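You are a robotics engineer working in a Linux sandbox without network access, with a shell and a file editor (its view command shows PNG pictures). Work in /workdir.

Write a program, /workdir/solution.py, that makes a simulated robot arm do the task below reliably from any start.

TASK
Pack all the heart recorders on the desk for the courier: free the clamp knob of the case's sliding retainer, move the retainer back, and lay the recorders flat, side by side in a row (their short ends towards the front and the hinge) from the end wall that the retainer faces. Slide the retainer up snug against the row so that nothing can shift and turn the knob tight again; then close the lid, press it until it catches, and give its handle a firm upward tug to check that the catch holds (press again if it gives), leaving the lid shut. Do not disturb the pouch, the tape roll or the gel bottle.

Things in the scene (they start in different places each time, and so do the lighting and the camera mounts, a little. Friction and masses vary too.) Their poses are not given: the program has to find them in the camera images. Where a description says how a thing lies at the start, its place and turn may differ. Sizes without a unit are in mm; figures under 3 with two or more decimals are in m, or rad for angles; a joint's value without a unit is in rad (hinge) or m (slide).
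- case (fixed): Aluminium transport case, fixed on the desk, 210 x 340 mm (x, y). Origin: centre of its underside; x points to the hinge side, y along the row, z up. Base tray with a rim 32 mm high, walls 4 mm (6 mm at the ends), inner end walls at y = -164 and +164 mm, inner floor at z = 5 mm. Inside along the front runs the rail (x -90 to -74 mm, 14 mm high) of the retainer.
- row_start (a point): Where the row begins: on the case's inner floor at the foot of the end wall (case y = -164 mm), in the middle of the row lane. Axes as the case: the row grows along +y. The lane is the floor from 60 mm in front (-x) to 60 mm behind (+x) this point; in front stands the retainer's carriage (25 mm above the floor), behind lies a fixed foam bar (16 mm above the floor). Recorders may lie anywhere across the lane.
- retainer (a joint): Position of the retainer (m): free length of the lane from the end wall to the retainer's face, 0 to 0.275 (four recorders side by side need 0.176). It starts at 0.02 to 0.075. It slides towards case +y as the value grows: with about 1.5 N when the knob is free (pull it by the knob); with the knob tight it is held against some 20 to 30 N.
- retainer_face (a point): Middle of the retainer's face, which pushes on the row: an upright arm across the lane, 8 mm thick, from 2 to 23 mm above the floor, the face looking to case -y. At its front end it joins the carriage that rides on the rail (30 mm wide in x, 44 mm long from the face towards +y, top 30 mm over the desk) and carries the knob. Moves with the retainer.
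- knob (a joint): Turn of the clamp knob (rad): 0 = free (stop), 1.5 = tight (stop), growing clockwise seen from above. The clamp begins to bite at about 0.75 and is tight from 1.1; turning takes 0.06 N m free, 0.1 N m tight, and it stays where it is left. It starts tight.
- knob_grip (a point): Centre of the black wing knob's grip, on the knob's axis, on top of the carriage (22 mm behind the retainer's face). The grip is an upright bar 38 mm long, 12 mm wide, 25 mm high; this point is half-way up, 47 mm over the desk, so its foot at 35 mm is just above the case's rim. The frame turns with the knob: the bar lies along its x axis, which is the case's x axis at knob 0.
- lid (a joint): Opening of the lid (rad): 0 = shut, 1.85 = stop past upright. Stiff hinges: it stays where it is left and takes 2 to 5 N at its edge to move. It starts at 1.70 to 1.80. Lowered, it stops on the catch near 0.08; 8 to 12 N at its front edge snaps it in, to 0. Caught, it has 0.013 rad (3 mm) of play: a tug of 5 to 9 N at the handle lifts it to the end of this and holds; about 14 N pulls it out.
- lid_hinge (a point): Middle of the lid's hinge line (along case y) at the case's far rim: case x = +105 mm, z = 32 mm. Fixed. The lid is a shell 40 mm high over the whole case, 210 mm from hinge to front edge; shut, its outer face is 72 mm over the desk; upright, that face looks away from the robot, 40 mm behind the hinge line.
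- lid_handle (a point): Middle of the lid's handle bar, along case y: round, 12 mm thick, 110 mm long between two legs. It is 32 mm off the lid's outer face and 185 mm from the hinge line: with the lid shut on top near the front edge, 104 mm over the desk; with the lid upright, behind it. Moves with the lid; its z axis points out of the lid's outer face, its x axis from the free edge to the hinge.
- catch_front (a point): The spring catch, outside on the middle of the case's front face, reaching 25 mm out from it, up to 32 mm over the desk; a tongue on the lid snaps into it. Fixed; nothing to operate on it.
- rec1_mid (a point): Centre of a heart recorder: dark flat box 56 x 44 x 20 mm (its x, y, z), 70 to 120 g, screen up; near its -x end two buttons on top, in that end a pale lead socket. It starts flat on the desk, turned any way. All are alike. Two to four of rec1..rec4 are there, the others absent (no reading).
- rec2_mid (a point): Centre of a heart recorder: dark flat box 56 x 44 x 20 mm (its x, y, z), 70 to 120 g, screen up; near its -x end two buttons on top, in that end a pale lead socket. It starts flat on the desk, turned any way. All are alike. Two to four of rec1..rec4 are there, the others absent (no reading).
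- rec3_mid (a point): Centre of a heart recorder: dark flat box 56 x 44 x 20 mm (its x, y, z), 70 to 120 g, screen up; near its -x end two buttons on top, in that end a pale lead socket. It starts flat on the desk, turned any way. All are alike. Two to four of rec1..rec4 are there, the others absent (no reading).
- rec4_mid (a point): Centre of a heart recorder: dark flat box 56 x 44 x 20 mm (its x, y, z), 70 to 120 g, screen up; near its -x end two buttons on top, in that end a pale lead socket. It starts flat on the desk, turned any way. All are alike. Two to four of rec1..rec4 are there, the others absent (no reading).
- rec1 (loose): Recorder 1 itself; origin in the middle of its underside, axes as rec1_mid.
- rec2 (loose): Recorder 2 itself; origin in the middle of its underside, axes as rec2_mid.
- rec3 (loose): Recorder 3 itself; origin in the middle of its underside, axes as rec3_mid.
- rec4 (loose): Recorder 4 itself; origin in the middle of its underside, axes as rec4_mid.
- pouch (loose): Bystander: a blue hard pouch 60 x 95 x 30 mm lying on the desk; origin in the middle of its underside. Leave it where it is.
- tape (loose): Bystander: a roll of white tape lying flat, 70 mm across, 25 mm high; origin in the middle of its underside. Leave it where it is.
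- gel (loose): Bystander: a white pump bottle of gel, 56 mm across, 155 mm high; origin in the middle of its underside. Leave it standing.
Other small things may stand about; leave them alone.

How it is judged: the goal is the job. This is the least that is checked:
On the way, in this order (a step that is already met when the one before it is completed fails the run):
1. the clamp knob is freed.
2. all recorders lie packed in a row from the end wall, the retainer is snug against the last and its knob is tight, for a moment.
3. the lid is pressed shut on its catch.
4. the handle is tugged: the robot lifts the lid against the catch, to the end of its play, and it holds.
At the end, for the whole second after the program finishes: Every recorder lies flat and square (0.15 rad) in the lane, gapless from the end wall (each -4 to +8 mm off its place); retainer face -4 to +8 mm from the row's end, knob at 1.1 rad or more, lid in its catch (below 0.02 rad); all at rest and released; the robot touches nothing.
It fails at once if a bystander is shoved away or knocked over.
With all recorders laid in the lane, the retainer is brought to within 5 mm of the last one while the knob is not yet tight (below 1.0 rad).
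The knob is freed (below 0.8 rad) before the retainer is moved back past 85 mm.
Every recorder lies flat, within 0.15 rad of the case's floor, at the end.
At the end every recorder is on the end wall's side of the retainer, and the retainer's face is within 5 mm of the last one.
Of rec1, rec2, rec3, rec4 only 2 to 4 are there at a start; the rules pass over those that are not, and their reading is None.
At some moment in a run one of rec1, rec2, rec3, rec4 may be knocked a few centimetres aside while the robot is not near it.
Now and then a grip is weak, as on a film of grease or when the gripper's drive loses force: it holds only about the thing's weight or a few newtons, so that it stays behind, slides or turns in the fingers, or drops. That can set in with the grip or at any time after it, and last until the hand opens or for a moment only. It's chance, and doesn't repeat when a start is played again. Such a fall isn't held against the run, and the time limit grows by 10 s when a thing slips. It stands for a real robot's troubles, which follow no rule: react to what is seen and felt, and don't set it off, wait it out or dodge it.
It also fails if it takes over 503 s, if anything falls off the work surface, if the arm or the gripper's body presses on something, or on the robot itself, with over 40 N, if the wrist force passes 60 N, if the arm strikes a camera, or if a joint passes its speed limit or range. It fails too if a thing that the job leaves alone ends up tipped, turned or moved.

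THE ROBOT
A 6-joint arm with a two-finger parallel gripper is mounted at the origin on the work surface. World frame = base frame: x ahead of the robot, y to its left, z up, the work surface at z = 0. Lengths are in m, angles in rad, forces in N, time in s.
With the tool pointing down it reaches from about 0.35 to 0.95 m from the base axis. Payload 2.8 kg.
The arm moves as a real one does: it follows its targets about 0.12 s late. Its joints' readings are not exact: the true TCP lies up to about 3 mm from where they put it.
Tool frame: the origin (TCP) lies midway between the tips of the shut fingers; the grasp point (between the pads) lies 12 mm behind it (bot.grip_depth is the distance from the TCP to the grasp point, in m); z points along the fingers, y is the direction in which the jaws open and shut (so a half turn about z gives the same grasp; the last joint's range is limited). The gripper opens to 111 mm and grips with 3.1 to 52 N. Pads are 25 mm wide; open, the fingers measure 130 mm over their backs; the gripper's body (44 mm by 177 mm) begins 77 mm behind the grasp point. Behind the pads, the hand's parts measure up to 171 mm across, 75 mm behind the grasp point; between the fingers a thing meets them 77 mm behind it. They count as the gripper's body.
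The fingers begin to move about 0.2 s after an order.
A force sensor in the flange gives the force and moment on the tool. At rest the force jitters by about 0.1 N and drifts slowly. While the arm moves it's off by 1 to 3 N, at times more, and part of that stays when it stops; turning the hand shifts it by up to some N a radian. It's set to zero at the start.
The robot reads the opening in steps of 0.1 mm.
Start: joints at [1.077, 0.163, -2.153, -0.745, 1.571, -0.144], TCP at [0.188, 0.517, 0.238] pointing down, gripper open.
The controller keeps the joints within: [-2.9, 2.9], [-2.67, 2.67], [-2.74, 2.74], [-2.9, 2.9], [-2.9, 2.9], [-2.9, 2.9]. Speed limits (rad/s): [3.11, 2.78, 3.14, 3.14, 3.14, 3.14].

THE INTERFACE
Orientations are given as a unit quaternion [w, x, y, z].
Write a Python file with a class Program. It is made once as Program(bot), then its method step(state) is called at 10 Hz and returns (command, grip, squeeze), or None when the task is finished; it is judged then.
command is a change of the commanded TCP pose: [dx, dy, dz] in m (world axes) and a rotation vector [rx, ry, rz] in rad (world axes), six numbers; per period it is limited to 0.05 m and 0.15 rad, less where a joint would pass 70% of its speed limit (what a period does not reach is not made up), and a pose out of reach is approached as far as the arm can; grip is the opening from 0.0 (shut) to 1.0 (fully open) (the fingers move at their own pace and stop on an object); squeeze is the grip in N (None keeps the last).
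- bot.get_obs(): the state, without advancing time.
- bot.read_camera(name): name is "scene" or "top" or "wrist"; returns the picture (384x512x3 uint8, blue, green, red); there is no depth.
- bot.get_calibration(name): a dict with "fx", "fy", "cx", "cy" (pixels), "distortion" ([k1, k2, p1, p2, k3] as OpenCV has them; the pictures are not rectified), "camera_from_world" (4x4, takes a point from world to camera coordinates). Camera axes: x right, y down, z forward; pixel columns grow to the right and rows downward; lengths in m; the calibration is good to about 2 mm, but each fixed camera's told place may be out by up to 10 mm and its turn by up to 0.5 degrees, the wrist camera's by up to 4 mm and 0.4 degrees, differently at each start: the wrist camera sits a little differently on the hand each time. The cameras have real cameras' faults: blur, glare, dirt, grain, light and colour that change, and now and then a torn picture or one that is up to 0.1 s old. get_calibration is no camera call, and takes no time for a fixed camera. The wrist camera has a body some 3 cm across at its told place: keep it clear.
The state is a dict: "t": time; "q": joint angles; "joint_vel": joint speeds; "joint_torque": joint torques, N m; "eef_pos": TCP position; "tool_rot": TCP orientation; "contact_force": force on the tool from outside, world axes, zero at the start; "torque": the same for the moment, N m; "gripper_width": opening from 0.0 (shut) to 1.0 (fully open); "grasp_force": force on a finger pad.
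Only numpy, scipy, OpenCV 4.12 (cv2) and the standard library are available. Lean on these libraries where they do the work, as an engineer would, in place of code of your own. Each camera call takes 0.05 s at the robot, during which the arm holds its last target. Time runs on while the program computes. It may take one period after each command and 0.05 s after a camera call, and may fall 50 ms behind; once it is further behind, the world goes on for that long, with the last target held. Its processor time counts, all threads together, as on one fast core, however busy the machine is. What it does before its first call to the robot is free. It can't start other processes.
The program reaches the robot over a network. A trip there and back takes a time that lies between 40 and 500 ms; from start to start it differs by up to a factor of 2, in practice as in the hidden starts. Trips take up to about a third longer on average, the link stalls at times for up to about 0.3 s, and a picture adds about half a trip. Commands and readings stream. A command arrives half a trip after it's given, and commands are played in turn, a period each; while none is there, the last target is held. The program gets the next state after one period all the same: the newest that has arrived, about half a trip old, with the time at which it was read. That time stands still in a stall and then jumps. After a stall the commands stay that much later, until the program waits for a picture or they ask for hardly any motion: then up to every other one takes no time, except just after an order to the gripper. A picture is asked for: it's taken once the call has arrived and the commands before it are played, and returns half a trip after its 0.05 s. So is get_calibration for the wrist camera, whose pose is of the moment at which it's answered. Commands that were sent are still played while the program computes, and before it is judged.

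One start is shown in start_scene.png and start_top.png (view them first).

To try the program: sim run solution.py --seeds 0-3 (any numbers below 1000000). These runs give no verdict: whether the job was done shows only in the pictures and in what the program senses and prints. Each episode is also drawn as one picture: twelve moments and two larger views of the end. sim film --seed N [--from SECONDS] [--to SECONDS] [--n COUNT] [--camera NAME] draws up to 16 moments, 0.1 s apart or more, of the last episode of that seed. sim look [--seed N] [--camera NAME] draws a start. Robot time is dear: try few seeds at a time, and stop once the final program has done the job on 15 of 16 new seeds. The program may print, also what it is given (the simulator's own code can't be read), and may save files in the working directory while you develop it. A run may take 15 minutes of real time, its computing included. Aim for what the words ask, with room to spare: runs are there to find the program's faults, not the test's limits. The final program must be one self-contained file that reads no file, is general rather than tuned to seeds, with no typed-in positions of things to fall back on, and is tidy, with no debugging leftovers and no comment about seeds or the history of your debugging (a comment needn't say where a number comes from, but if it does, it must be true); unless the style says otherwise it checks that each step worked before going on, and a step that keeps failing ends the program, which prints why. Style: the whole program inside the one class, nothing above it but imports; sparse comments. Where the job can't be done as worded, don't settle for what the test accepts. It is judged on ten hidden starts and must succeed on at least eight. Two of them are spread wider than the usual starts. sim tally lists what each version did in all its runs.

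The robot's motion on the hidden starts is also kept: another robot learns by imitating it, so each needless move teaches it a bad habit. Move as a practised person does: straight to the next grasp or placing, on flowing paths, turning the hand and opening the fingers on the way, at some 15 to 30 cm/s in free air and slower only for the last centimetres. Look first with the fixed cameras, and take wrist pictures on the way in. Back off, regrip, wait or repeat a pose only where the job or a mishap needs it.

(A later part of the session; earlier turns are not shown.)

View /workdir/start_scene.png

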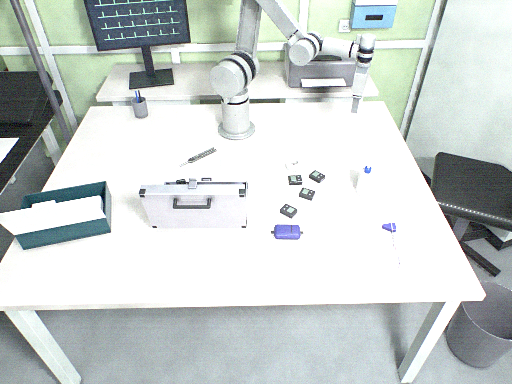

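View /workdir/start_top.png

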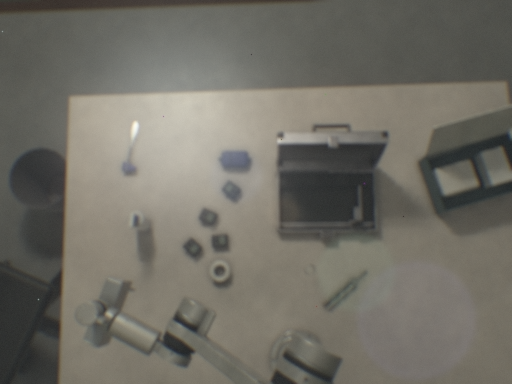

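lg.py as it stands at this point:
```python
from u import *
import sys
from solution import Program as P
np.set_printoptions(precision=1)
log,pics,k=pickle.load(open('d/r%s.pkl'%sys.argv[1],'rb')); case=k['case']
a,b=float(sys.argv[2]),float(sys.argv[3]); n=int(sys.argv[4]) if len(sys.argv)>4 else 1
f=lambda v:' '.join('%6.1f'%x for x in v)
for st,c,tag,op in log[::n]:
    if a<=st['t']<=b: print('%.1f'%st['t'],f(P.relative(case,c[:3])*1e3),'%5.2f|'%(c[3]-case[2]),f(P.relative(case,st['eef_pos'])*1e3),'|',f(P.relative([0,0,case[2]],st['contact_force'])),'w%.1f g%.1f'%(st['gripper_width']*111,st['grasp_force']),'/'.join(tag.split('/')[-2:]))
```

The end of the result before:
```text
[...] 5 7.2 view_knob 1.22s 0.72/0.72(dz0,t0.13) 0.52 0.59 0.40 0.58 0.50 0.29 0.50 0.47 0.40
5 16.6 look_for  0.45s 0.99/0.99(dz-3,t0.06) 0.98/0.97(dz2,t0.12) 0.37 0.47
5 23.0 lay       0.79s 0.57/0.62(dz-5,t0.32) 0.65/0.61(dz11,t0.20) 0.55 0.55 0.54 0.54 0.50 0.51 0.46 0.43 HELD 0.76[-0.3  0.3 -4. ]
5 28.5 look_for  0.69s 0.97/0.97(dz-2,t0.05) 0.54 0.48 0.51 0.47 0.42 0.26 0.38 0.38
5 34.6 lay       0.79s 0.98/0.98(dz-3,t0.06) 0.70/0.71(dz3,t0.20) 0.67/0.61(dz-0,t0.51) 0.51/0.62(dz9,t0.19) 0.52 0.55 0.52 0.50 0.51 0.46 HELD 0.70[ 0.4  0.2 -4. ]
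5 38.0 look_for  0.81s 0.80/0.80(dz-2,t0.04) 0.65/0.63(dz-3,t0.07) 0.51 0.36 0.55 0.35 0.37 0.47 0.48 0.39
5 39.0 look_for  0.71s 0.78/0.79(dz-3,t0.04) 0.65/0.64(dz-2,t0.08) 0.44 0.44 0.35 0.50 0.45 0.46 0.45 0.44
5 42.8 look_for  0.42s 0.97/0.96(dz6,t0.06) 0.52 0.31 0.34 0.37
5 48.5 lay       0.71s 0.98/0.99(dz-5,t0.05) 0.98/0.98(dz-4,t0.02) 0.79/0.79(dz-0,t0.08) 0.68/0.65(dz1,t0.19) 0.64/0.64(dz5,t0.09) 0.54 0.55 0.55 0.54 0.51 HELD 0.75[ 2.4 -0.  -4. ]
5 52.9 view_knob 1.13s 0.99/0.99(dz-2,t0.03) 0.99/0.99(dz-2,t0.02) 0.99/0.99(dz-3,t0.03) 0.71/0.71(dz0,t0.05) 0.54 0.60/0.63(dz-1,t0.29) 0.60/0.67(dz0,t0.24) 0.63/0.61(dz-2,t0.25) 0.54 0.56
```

```bash
cd /workdir; python3 lg.py 0 51.3 53.5; echo; python3 lg.py 0 103.8 107.5; echo; python3 lg.py 0 114.5 124
```

```text
51.3  -81.3  -15.3   41.0 -0.20|  -82.1   36.6   41.9 |   15.2   -6.5   -1.4 w12.0 g9.0 slide/glide
51.5  -81.3  -22.0   41.0 -0.20|  -82.0   26.3   41.8 |    9.9   -5.6   10.1 w12.0 g9.0 slide/glide
51.5  -81.2  -28.7   41.0 -0.20|  -82.0   24.6   41.7 |    8.8   -6.0   11.8 w12.0 g9.0 slide/glide
51.6  -81.2  -35.4   41.0 -0.20|  -82.0   18.9   41.6 |    9.5   -6.4   13.4 w12.0 g9.0 slide/glide
51.8  -81.2  -42.1   41.0 -0.20|  -82.1    7.8   41.1 |    9.0   -6.7   13.4 w12.0 g9.0 slide/glide
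51.9  -81.2  -48.8   41.0 -0.20|  -82.1    1.2   40.8 |    8.6   -7.0   12.4 w12.0 g9.0 slide/glide
52.0  -81.2  -54.8   41.0 -0.20|  -82.2   -6.5   40.4 |    8.4   -6.9   12.7 w12.0 g9.0 slide/glide
52.0  -81.2  -57.5   41.0 -0.20|  -82.2  -10.4   40.3 |    8.8   -6.9   12.7 w12.0 g9.0 slide/glide
52.2  -81.2  -57.5   41.0 -0.20|  -82.3  -19.7   39.8 |    9.2   -6.2   12.2 w12.0 g9.0 slide/settle
52.3  -81.2  -57.5   41.0 -0.20|  -82.3  -25.8   39.6 |    9.2   -6.9   12.2 w12.0 g9.0 slide/settle
52.4  -81.2  -57.5   41.0 -0.20|  -82.4  -33.5   39.3 |    8.2   -7.5   12.6 w12.0 g9.0 slide/settle
52.5  -81.2  -57.5   41.0 -0.20|  -82.4  -40.1   39.1 |    9.3   -5.8   13.1 w12.0 g9.0 slide/settle
52.6  -81.2  -57.5   41.0 -0.20|  -82.4  -46.4   39.0 |    9.1   -6.8   11.5 w12.0 g9.0 slide/settle
52.7  -81.2  -57.5   41.0 -0.20|  -82.5  -51.0   39.1 |   11.5   -6.7    6.8 w12.0 g9.0 slide/settle
52.8  -81.2  -57.5   41.0 -0.20|  -82.5  -52.9   39.1 |   11.5   -6.1    6.8 w12.0 g9.0 slide/settle
52.9  -81.2  -57.5   41.0 -0.20|  -82.5  -53.0   39.1 |   11.0   -6.0    8.0 w12.0 g9.0 slide/settle
53.0  -81.2  -57.5   41.0 -0.20|  -82.5  -53.0   39.0 |   11.2   -5.8    8.0 w12.0 g9.0 release/wait
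53.1  -81.2  -57.5   41.0 -0.20|  -82.5  -53.0   39.0 |   11.2   -5.9    7.7 w12.0 g9.0 release/wait
53.1  -81.2  -57.5   41.0 -0.20|  -82.5  -53.0   39.1 |   11.0   -5.9    8.1 w12.0 g9.0 release/wait
53.3  -81.2  -57.5   41.0 -0.20|  -82.5  -53.0   39.0 |   11.3   -6.1    8.0 w12.0 g9.0 release/wait
53.3  -81.2  -57.5   43.8 -0.20|  -82.5  -53.0   39.1 |   11.2   -6.0    8.0 w12.0 g9.0 travel/glide
53.4  -81.2  -57.5   50.7 -0.20|  -82.5  -53.0   39.1 |   11.3   -5.9    7.8 w12.0 g9.0 travel/glide

103.9  -82.0  -38.5   41.0 -0.20|  -81.0  -35.7   42.3 |   13.6   -9.8   -3.6 w12.0 g9.0 slide/glide
104.0  -82.0  -44.1   41.0 -0.20|  -81.0  -35.6   42.3 |   13.3   -9.7   -3.9 w12.0 g9.0 slide/glide
104.1  -82.0  -50.6   41.0 -0.20|  -81.0  -35.6   42.3 |   13.3   -9.7   -3.7 w12.0 g9.0 slide/glide
104.1  -82.0  -56.2   41.0 -0.20|  -81.0  -35.6   42.3 |   13.4   -9.6   -3.8 w12.0 g9.0 slide/glide
104.2  -82.0  -59.0   41.0 -0.20|  -81.0  -35.6   42.3 |   13.4   -9.7   -3.9 w12.0 g9.0 slide/glide
104.3  -82.0  -59.0   41.0 -0.20|  -81.0  -35.6   42.3 |   13.4   -9.5   -3.8 w12.0 g9.0 slide/settle
104.5  -82.0  -59.0   41.0 -0.20|  -81.2  -36.7   42.3 |   20.1   -7.2   -5.4 w12.0 g9.0 slide/settle
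104.5  -82.0  -59.0   41.0 -0.20|  -82.0  -39.2   42.4 |   22.0   -6.5   -1.1 w12.0 g9.0 slide/settle
104.7  -82.0  -59.0   41.0 -0.20|  -82.4  -45.4   42.6 |   20.1   -6.9   -8.1 w12.0 g9.0 slide/settle
104.8  -82.0  -59.0   41.0 -0.20|  -82.3  -51.8   42.5 |   18.1   -6.8   -4.0 w12.0 g9.0 slide/settle
104.8  -82.0  -59.0   41.0 -0.20|  -82.3  -54.3   42.4 |   11.7    5.9    8.1 w12.0 g9.0 slide/settle
104.9  -82.0  -59.0   41.0 -0.20|  -82.3  -54.3   42.3 |   12.7    8.3   11.7 w12.0 g9.0 slide/settle
105.0  -82.0  -58.8   41.0 -0.21|  -82.3  -54.3   42.3 |   12.9    8.2   12.0 w12.0 g9.0 turn_knob/glide
105.2  -82.0  -58.3   41.0 -0.25|  -82.3  -54.3   42.3 |   13.0    8.2   12.0 w12.0 g9.0 turn_knob/glide
105.3  -82.0  -57.4   41.0 -0.32|  -82.3  -54.3   42.3 |   12.8    8.2   12.0 w12.0 g9.0 turn_knob/glide
105.3  -82.0  -56.6   41.0 -0.42|  -82.3  -54.3   42.3 |   13.0    8.0   12.0 w12.0 g9.0 turn_knob/glide
105.4  -82.0  -56.2   41.0 -0.54|  -82.3  -54.3   42.3 |   13.0    8.2   12.1 w12.0 g9.0 turn_knob/glide
105.6  -82.0  -56.0   41.0 -0.68|  -82.3  -54.3   42.3 |   12.9    8.2   12.3 w12.0 g9.0 turn_knob/glide
105.6  -82.0  -55.8   41.0 -0.81|  -82.3  -54.3   42.3 |   13.5    7.6   10.2 w12.0 g9.0 turn_knob/glide
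105.8  -82.0  -55.8   41.0 -0.94|  -82.3  -54.3   42.3 |   13.3    8.6    9.7 w12.0 g9.0 turn_knob/glide
105.9  -82.0  -55.8   41.0 -1.08|  -82.3  -54.3   42.3 |   13.8    7.7   10.5 w12.0 g9.0 turn_knob/glide
106.0  -82.0  -55.8   41.0 -1.20|  -82.3  -54.3   42.3 |   13.8    7.8   10.2 w12.1 g9.0 turn_knob/glide
106.1  -82.0  -55.8   41.0 -1.30|  -82.3  -54.3   42.3 |   12.8    6.1    9.4 w12.1 g9.0 turn_knob/glide
106.2  -82.0  -55.8   41.0 -1.37|  -82.3  -54.2   42.3 |   13.0    5.5   10.3 w12.2 g9.0 turn_knob/glide
106.2  -82.0  -55.8   41.0 -1.41|  -82.3  -54.2   42.3 |   13.2    5.7   10.2 w12.2 g9.0 turn_knob/glide
106.4  -82.0  -55.8   41.0 -1.42|  -82.3  -54.2   42.3 |   12.8    5.6    9.5 w12.2 g9.0 turn_knob/glide
106.5  -82.0  -55.8   41.0 -1.42|  -82.1  -54.1   42.3 |   14.8    3.7    9.0 w12.1 g9.0 turn_knob/settle
106.6  -82.0  -55.8   41.0 -1.42|  -82.1  -54.1   42.3 |   15.9    2.4    7.2 w12.1 g8.9 turn_knob/settle
106.7  -82.0  -55.8   41.0 -1.42|  -82.1  -54.1   42.3 |   15.7    2.3    7.4 w12.1 g9.0 turn_knob/settle
106.8  -82.0  -55.8   41.0 -1.42|  -82.1  -54.1   42.3 |   16.8    0.5    5.1 w12.1 g9.0 turn_knob/settle
106.8  -82.0  -55.8   41.0 -1.42|  -82.1  -54.1   42.3 |   17.1    0.1    6.0 w12.0 g9.0 turn_knob/settle
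107.0  -82.0  -55.8   41.0 -1.42|  -82.1  -54.1   42.3 |   17.5    0.1    5.5 w12.0 g9.0 turn_knob/settle
107.1  -82.0  -55.8   41.0 -1.42|  -82.1  -54.1   42.3 |   17.4   -0.1    5.2 w12.0 g9.0 turn_knob/settle
107.2  -82.0  -55.8   41.0 -1.42|  -82.1  -54.1   42.3 |   17.8   -0.2    5.2 w12.0 g9.0 turn_knob/settle
107.3  -82.0  -55.8   41.0 -1.42|  -82.1  -54.1   42.3 |   17.9   -0.3    5.2 w12.0 g9.0 release/wait
107.3  -82.0  -55.8   41.0 -1.42|  -82.1  -54.1   42.3 |   17.8   -0.3    5.3 w12.0 g9.0 release/wait
107.5  -82.0  -55.8   41.0 -1.42|  -82.1  -54.1   42.3 |   17.9   -0.3    5.2 w12.0 g9.0 release/wait

114.6  -77.6    0.0   78.0 -1.57|  -54.3   -0.2  123.2 |    1.1  -16.1    0.5 w22.0 g0.4 swing_lid/glide
114.7  -78.3    0.0   76.4 -1.57|  -62.2   -0.0  109.7 |    1.4  -16.3    0.4 w22.0 g0.3 swing_lid/glide
114.8  -78.3    0.0   76.4 -1.57|  -67.1    0.1  100.9 |    0.2  -17.5   -0.4 w22.0 g0.3 press_lid/settle
114.9  -78.3    0.0   76.4 -1.57|  -71.1    0.1   93.4 |    0.7  -16.5    0.8 w22.0 g0.2 press_lid/settle
114.9  -78.3    0.0   76.4 -1.57|  -72.1    0.1   91.3 |    0.9  -16.5    0.6 w22.0 g0.2 press_lid/settle
115.0  -78.3    0.0   76.4 -1.57|  -73.6   -0.1   87.3 |   -4.2  -11.1   16.9 w22.0 g8.3 press_lid/settle
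115.2  -78.3    0.0   76.4 -1.57|  -74.9    0.0   83.0 |    3.7  -13.5    8.5 w22.0 g4.7 press_lid/settle
115.3  -78.3    0.0   76.4 -1.57|  -75.5   -0.0   81.3 |    5.0  -15.4    6.1 w21.9 g2.8 press_lid/settle
115.4  -78.3    0.0   76.4 -1.57|  -76.6    0.1   79.8 |    3.2  -17.0    3.1 w21.9 g1.6 press_lid/settle
115.5  -78.3    0.0   76.4 -1.57|  -77.0    0.1   79.3 |    2.5  -16.7    2.8 w22.0 g1.3 press_lid/settle
115.6  -78.3    0.0   76.4 -1.57|  -77.4    0.2   78.5 |    2.3  -16.7    1.8 w22.0 g0.9 press_lid/settle
115.7  -78.3    0.0   75.7 -1.57|  -77.9    0.4   77.7 |    1.7  -16.7   -0.0 w22.0 g0.2 press_lid/feel_down
115.8  -78.3    0.0   75.3 -1.57|  -78.1    0.5   77.3 |    1.2  -16.8   -0.1 w22.0 g0.0 press_lid/feel_down
115.9  -78.3    0.0   75.1 -1.57|  -78.1    0.5   77.2 |    1.3  -16.7   -0.2 w22.0 g0.0 press_lid/feel_down
116.0  -78.3    0.0   75.0 -1.57|  -78.1    0.5   77.2 |    1.1  -16.8   -0.1 w22.0 g0.0 press_lid/feel_down
116.1  -78.3    0.0   75.0 -1.57|  -78.1    0.5   77.2 |    1.3  -16.8   -0.3 w22.0 g0.0 press_lid/feel_down
116.2  -78.3    0.0   74.9 -1.57|  -78.1    0.5   77.2 |    1.0  -17.0   -0.2 w22.0 g0.0 press_lid/feel_down
116.2  -78.3    0.0   74.9 -1.57|  -78.1    0.5   77.2 |    1.0  -17.0   -0.2 w22.0 g0.0 press_lid/feel_down
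116.4  -78.3    0.0   74.6 -1.57|  -79.0    0.9   75.1 |    0.3  -17.5   -0.3 w22.0 g0.0 press_lid/feel_down
116.5  -78.3    0.0   74.2 -1.57|  -78.9    0.9   74.8 |    0.2  -17.1   -0.0 w22.0 g0.0 press_lid/feel_down
116.6  -78.3    0.0   73.9 -1.57|  -78.6    0.7   75.1 |    0.0  -16.8    0.4 w22.0 g0.0 press_lid/feel_down
116.7  -78.3    0.0   73.7 -1.57|  -78.5    0.6   75.3 |   -0.1  -16.8    0.4 w22.0 g0.0 press_lid/feel_down
116.8  -78.3    0.0   73.6 -1.57|  -78.4    0.6   75.4 |   -0.1  -16.5   -0.2 w22.0 g0.0 press_lid/feel_down
116.9  -78.3    0.0   73.5 -1.57|  -78.3    0.6   75.5 |   -0.0  -16.6    0.1 w22.0 g0.0 press_lid/feel_down
117.0  -78.3    0.0   73.5 -1.57|  -78.2    0.5   75.5 |   -0.0  -16.5    0.1 w22.0 g0.0 press_lid/feel_down
117.1  -78.3    0.0   73.3 -1.57|  -78.2    0.5   74.9 |   -0.0  -16.2    0.1 w22.0 g0.0 press_lid/feel_down
117.2  -78.3    0.0   73.0 -1.57|  -78.3    0.6   74.3 |   -0.3  -16.5    0.1 w22.0 g0.0 press_lid/feel_down
117.3  -78.3    0.0   72.7 -1.57|  -78.3    0.6   74.2 |    0.2  -16.3   -0.1 w22.0 g0.0 press_lid/feel_down
117.4  -78.3    0.0   72.5 -1.57|  -78.3    0.5   74.1 |    0.3  -16.6    0.3 w22.0 g0.0 press_lid/feel_down
117.5  -78.3    0.0   72.3 -1.57|  -78.2    0.5   74.1 |    0.3  -16.7    0.0 w22.0 g0.0 press_lid/feel_down
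117.6  -78.3    0.0   72.2 -1.57|  -78.2    0.5   74.1 |    0.4  -16.7   -0.1 w22.0 g0.0 press_lid/feel_down
117.6  -78.3    0.0   72.1 -1.57|  -78.2    0.5   74.1 |    0.3  -16.5    0.0 w22.0 g0.0 press_lid/feel_down
117.8  -78.3    0.0   72.0 -1.57|  -78.1    0.5   73.7 |    0.5  -16.2    0.6 w22.0 g0.0 press_lid/feel_down
117.9  -78.3    0.0   71.7 -1.57|  -78.2    0.5   73.4 |    0.5  -16.6    0.6 w22.0 g0.0 press_lid/feel_down
118.0  -78.3    0.0   71.5 -1.57|  -78.2    0.5   73.0 |    0.7  -16.0    0.4 w22.0 g0.0 press_lid/feel_down
118.1  -78.3    0.0   71.3 -1.57|  -78.1    0.5   72.9 |    0.4  -15.8    1.1 w22.0 g0.3 press_lid/feel_down
118.2  -78.3    0.0   71.1 -1.57|  -78.1    0.5   72.8 |    0.4  -15.8    1.1 w22.0 g0.3 press_lid/feel_down
118.2  -78.3    0.0   71.0 -1.57|  -78.1    0.5   72.8 |    0.3  -15.5    0.8 w22.0 g0.3 press_lid/feel_down
118.4  -78.3    0.0   70.8 -1.57|  -78.2    0.4   72.7 |    0.4  -15.5    0.6 w22.0 g0.3 press_lid/feel_down
118.5  -78.3    0.0   70.7 -1.57|  -78.1    0.4   72.6 |   -1.2  -15.0    2.9 w22.0 g1.4 press_lid/feel_down
118.5  -78.8    0.0   72.1 -1.57|  -78.0    0.3   72.5 |   -4.0  -13.9    7.3 w21.9 g3.6 tug_handle/glide
118.6  -80.3    0.0   75.3 -1.57|  -78.0    0.3   72.4 |   -9.2  -11.8   14.1 w21.9 g6.9 tug_handle/glide
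118.8  -82.1    0.0   78.5 -1.57|  -77.8    0.2   72.3 |  -11.3  -10.8   17.8 w21.9 g8.9 tug_handle/glide
118.9  -84.0    0.0   80.6 -1.57|  -77.7    0.2   72.3 |  -14.9   -9.5   22.3 w21.9 g11.1 tug_handle/glide
119.0  -85.8   -0.0   81.9 -1.57|  -77.7    0.1   72.3 |  -15.9   -8.9   24.2 w21.9 g12.0 tug_handle/glide
119.1  -87.0    0.0   82.8 -1.57|  -77.7    0.1   72.3 |  -17.1   -8.1   26.1 w21.9 g13.0 tug_handle/glide
119.2  -87.7   -0.0   83.3 -1.57|  -77.9    0.1   72.2 |    1.8   -9.8   36.7 w21.9 g18.1 tug_handle/glide
119.3  -88.0   -0.0   83.5 -1.57|  -79.0   -0.0   72.5 |    7.2   -2.8   32.2 w24.1 g16.4 tug_handle/glide
119.4  -88.0   -0.0   83.5 -1.57|  -82.5   -1.9   73.8 |    7.8  -13.6    8.8 w24.9 g5.1 tug_handle/grip
119.5  -88.0   -0.0   83.5 -1.57|  -86.9   -3.0   75.9 |    1.2  -16.9   -0.5 w25.1 g0.0 tug_handle/grip
119.6  -88.0   -0.0   83.5 -1.57|  -88.2   -3.1   78.6 |    0.4  -16.8   -1.0 w25.1 g0.0 tug_handle/grip
119.7  -88.0   -0.0   83.5 -1.57|  -88.8   -3.2   80.4 |    0.7  -17.5   -0.4 w25.1 g0.0 tug_handle/grip
119.8  -88.0   -0.0   83.5 -1.57|  -90.0   -2.9   80.4 |    0.7  -16.3   -1.4 w25.1 g0.0 tug_handle/grip
119.9  -88.0   -0.0   83.5 -1.57|  -90.5   -2.8   80.5 |    0.1  -16.6   -1.0 w25.1 g0.0 tug_handle/grip
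120.0  -88.0   -0.0   83.5 -1.57|  -90.8   -2.2   80.5 |    0.1  -16.4   -0.4 w25.1 g0.0 tug_handle/grip
120.1  -88.0   -0.0   83.5 -1.57|  -90.4   -1.0   81.0 |    0.1  -16.3   -0.9 w20.9 g0.0 tug_handle/grip
120.2  -88.0   -0.0   83.5 -1.57|  -88.4   -0.5   83.0 |    2.9  -18.9   -4.6 w10.9 g4.6 tug_handle/grip
120.3  -87.8   -0.0   84.0 -1.57|  -88.2   -0.5   83.6 |    5.1  -21.2   -6.0 w10.9 g4.6 shut_lid/tug_handle
120.4  -87.6   -0.0   84.4 -1.57|  -88.1   -0.5   83.7 |    4.9  -21.3   -6.6 w10.9 g4.6 shut_lid/tug_handle
120.5  -87.4   -0.0   84.9 -1.57|  -88.1   -0.5   83.7 |    5.0  -21.4   -6.3 w10.9 g4.6 shut_lid/tug_handle
120.6  -87.3   -0.0   85.4 -1.57|  -88.1   -0.5   83.7 |    4.8  -21.3   -6.6 w10.9 g4.6 shut_lid/tug_handle
120.7  -87.1   -0.0   85.8 -1.57|  -88.1   -0.5   83.7 |    4.9  -21.4   -6.5 w10.9 g4.6 shut_lid/tug_handle
120.8  -86.9   -0.0   86.3 -1.57|  -88.1   -0.5   83.7 |    4.8  -21.4   -6.5 w10.9 g4.6 shut_lid/tug_handle
120.9  -86.7   -0.0   86.8 -1.57|  -88.1   -0.5   83.8 |    3.9  -20.8   -6.5 w10.9 g4.6 shut_lid/tug_handle
121.0  -86.5   -0.0   87.2 -1.57|  -87.9   -0.5   84.3 |    4.4  -19.3   -6.2 w10.9 g4.6 shut_lid/tug_handle
121.1  -86.3   -0.0   87.7 -1.57|  -88.0   -0.4   84.7 |    5.9  -18.3  -10.7 w11.4 g4.6 shut_lid/tug_handle
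121.2  -86.2   -0.0   88.2 -1.57|  -88.0   -0.3   85.0 |    5.7  -18.9  -10.6 w11.5 g4.6 shut_lid/tug_handle
121.3  -87.1   -0.0   85.8 -1.57|  -87.7   -0.1   85.4 |    5.8  -18.7  -11.2 w11.2 g4.7 tug_handle/glide
121.4  -88.0   -0.0   83.5 -1.57|  -87.6    0.0   85.8 |    5.6  -18.7  -11.6 w11.4 g5.0 tug_handle/glide
121.5  -88.0   -0.0   83.5 -1.57|  -87.7    0.1   86.1 |    5.2  -18.2  -12.6 w11.8 g5.2 release/wait
121.6  -88.0   -0.0   83.5 -1.57|  -87.7    0.2   86.4 |    5.1  -18.0  -13.0 w12.1 g5.3 release/wait
121.7  -88.0   -0.0   83.5 -1.57|  -87.7    0.3   86.7 |    5.1  -17.5  -13.4 w12.2 g5.4 release/wait
121.8  -88.0   -0.0   83.5 -1.57|  -87.2    0.3   87.4 |    5.6  -15.4  -12.7 w12.4 g4.8 release/wait
121.9  -87.4   -0.0   85.6 -1.57|  -87.2    0.3   87.4 |    5.5  -15.9  -12.3 w12.4 g4.7 shut_lid/glide
122.0  -86.2    0.0   90.4 -1.57|  -86.4   -0.1   87.8 |   -5.0  -13.0   -6.0 w11.8 g4.6 shut_lid/glide
122.1  -83.9   -0.0   99.0 -1.57|  -86.3   -0.1   87.9 |   -8.3  -13.3   -3.7 w11.8 g4.6 shut_lid/glide
122.1  -80.8   -0.0  110.9 -1.57|  -86.1   -0.2   88.0 |   -3.1  -16.0   -2.5 w12.2 g1.2 shut_lid/glide
122.3  -77.6    0.0  122.9 -1.57|  -84.6   -0.9   88.0 |    0.2  -16.8   -1.7 w30.1 g0.0 shut_lid/glide
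122.4  -75.4   -0.0  131.5 -1.57|  -85.4   -0.5   86.8 |    0.3  -17.8   -1.0 w34.6 g0.0 shut_lid/glide
122.5  -74.1    0.0  136.3 -1.57|  -86.9    0.4   85.6 |    0.6  -16.9   -0.2 w35.9 g0.0 shut_lid/glide
122.5  -73.5    0.0  138.4 -1.57|  -87.4    1.4   85.4 |    0.3  -17.0   -1.3 w36.0 g0.0 shut_lid/glide
122.7  -73.5    0.0  138.4 -1.57|  -86.4    2.9   89.7 |   -0.2  -16.4   -1.3 w36.0 g0.0 look/wait
122.8  -73.5    0.0  138.4 -1.57|  -81.6    2.8  105.6 |    0.1  -16.2   -2.5 w36.0 g0.0 look/wait
122.9  -73.5    0.0  138.4 -1.57|  -78.7    1.9  116.4 |    0.7  -15.6   -0.8 w36.0 g0.0 end
```

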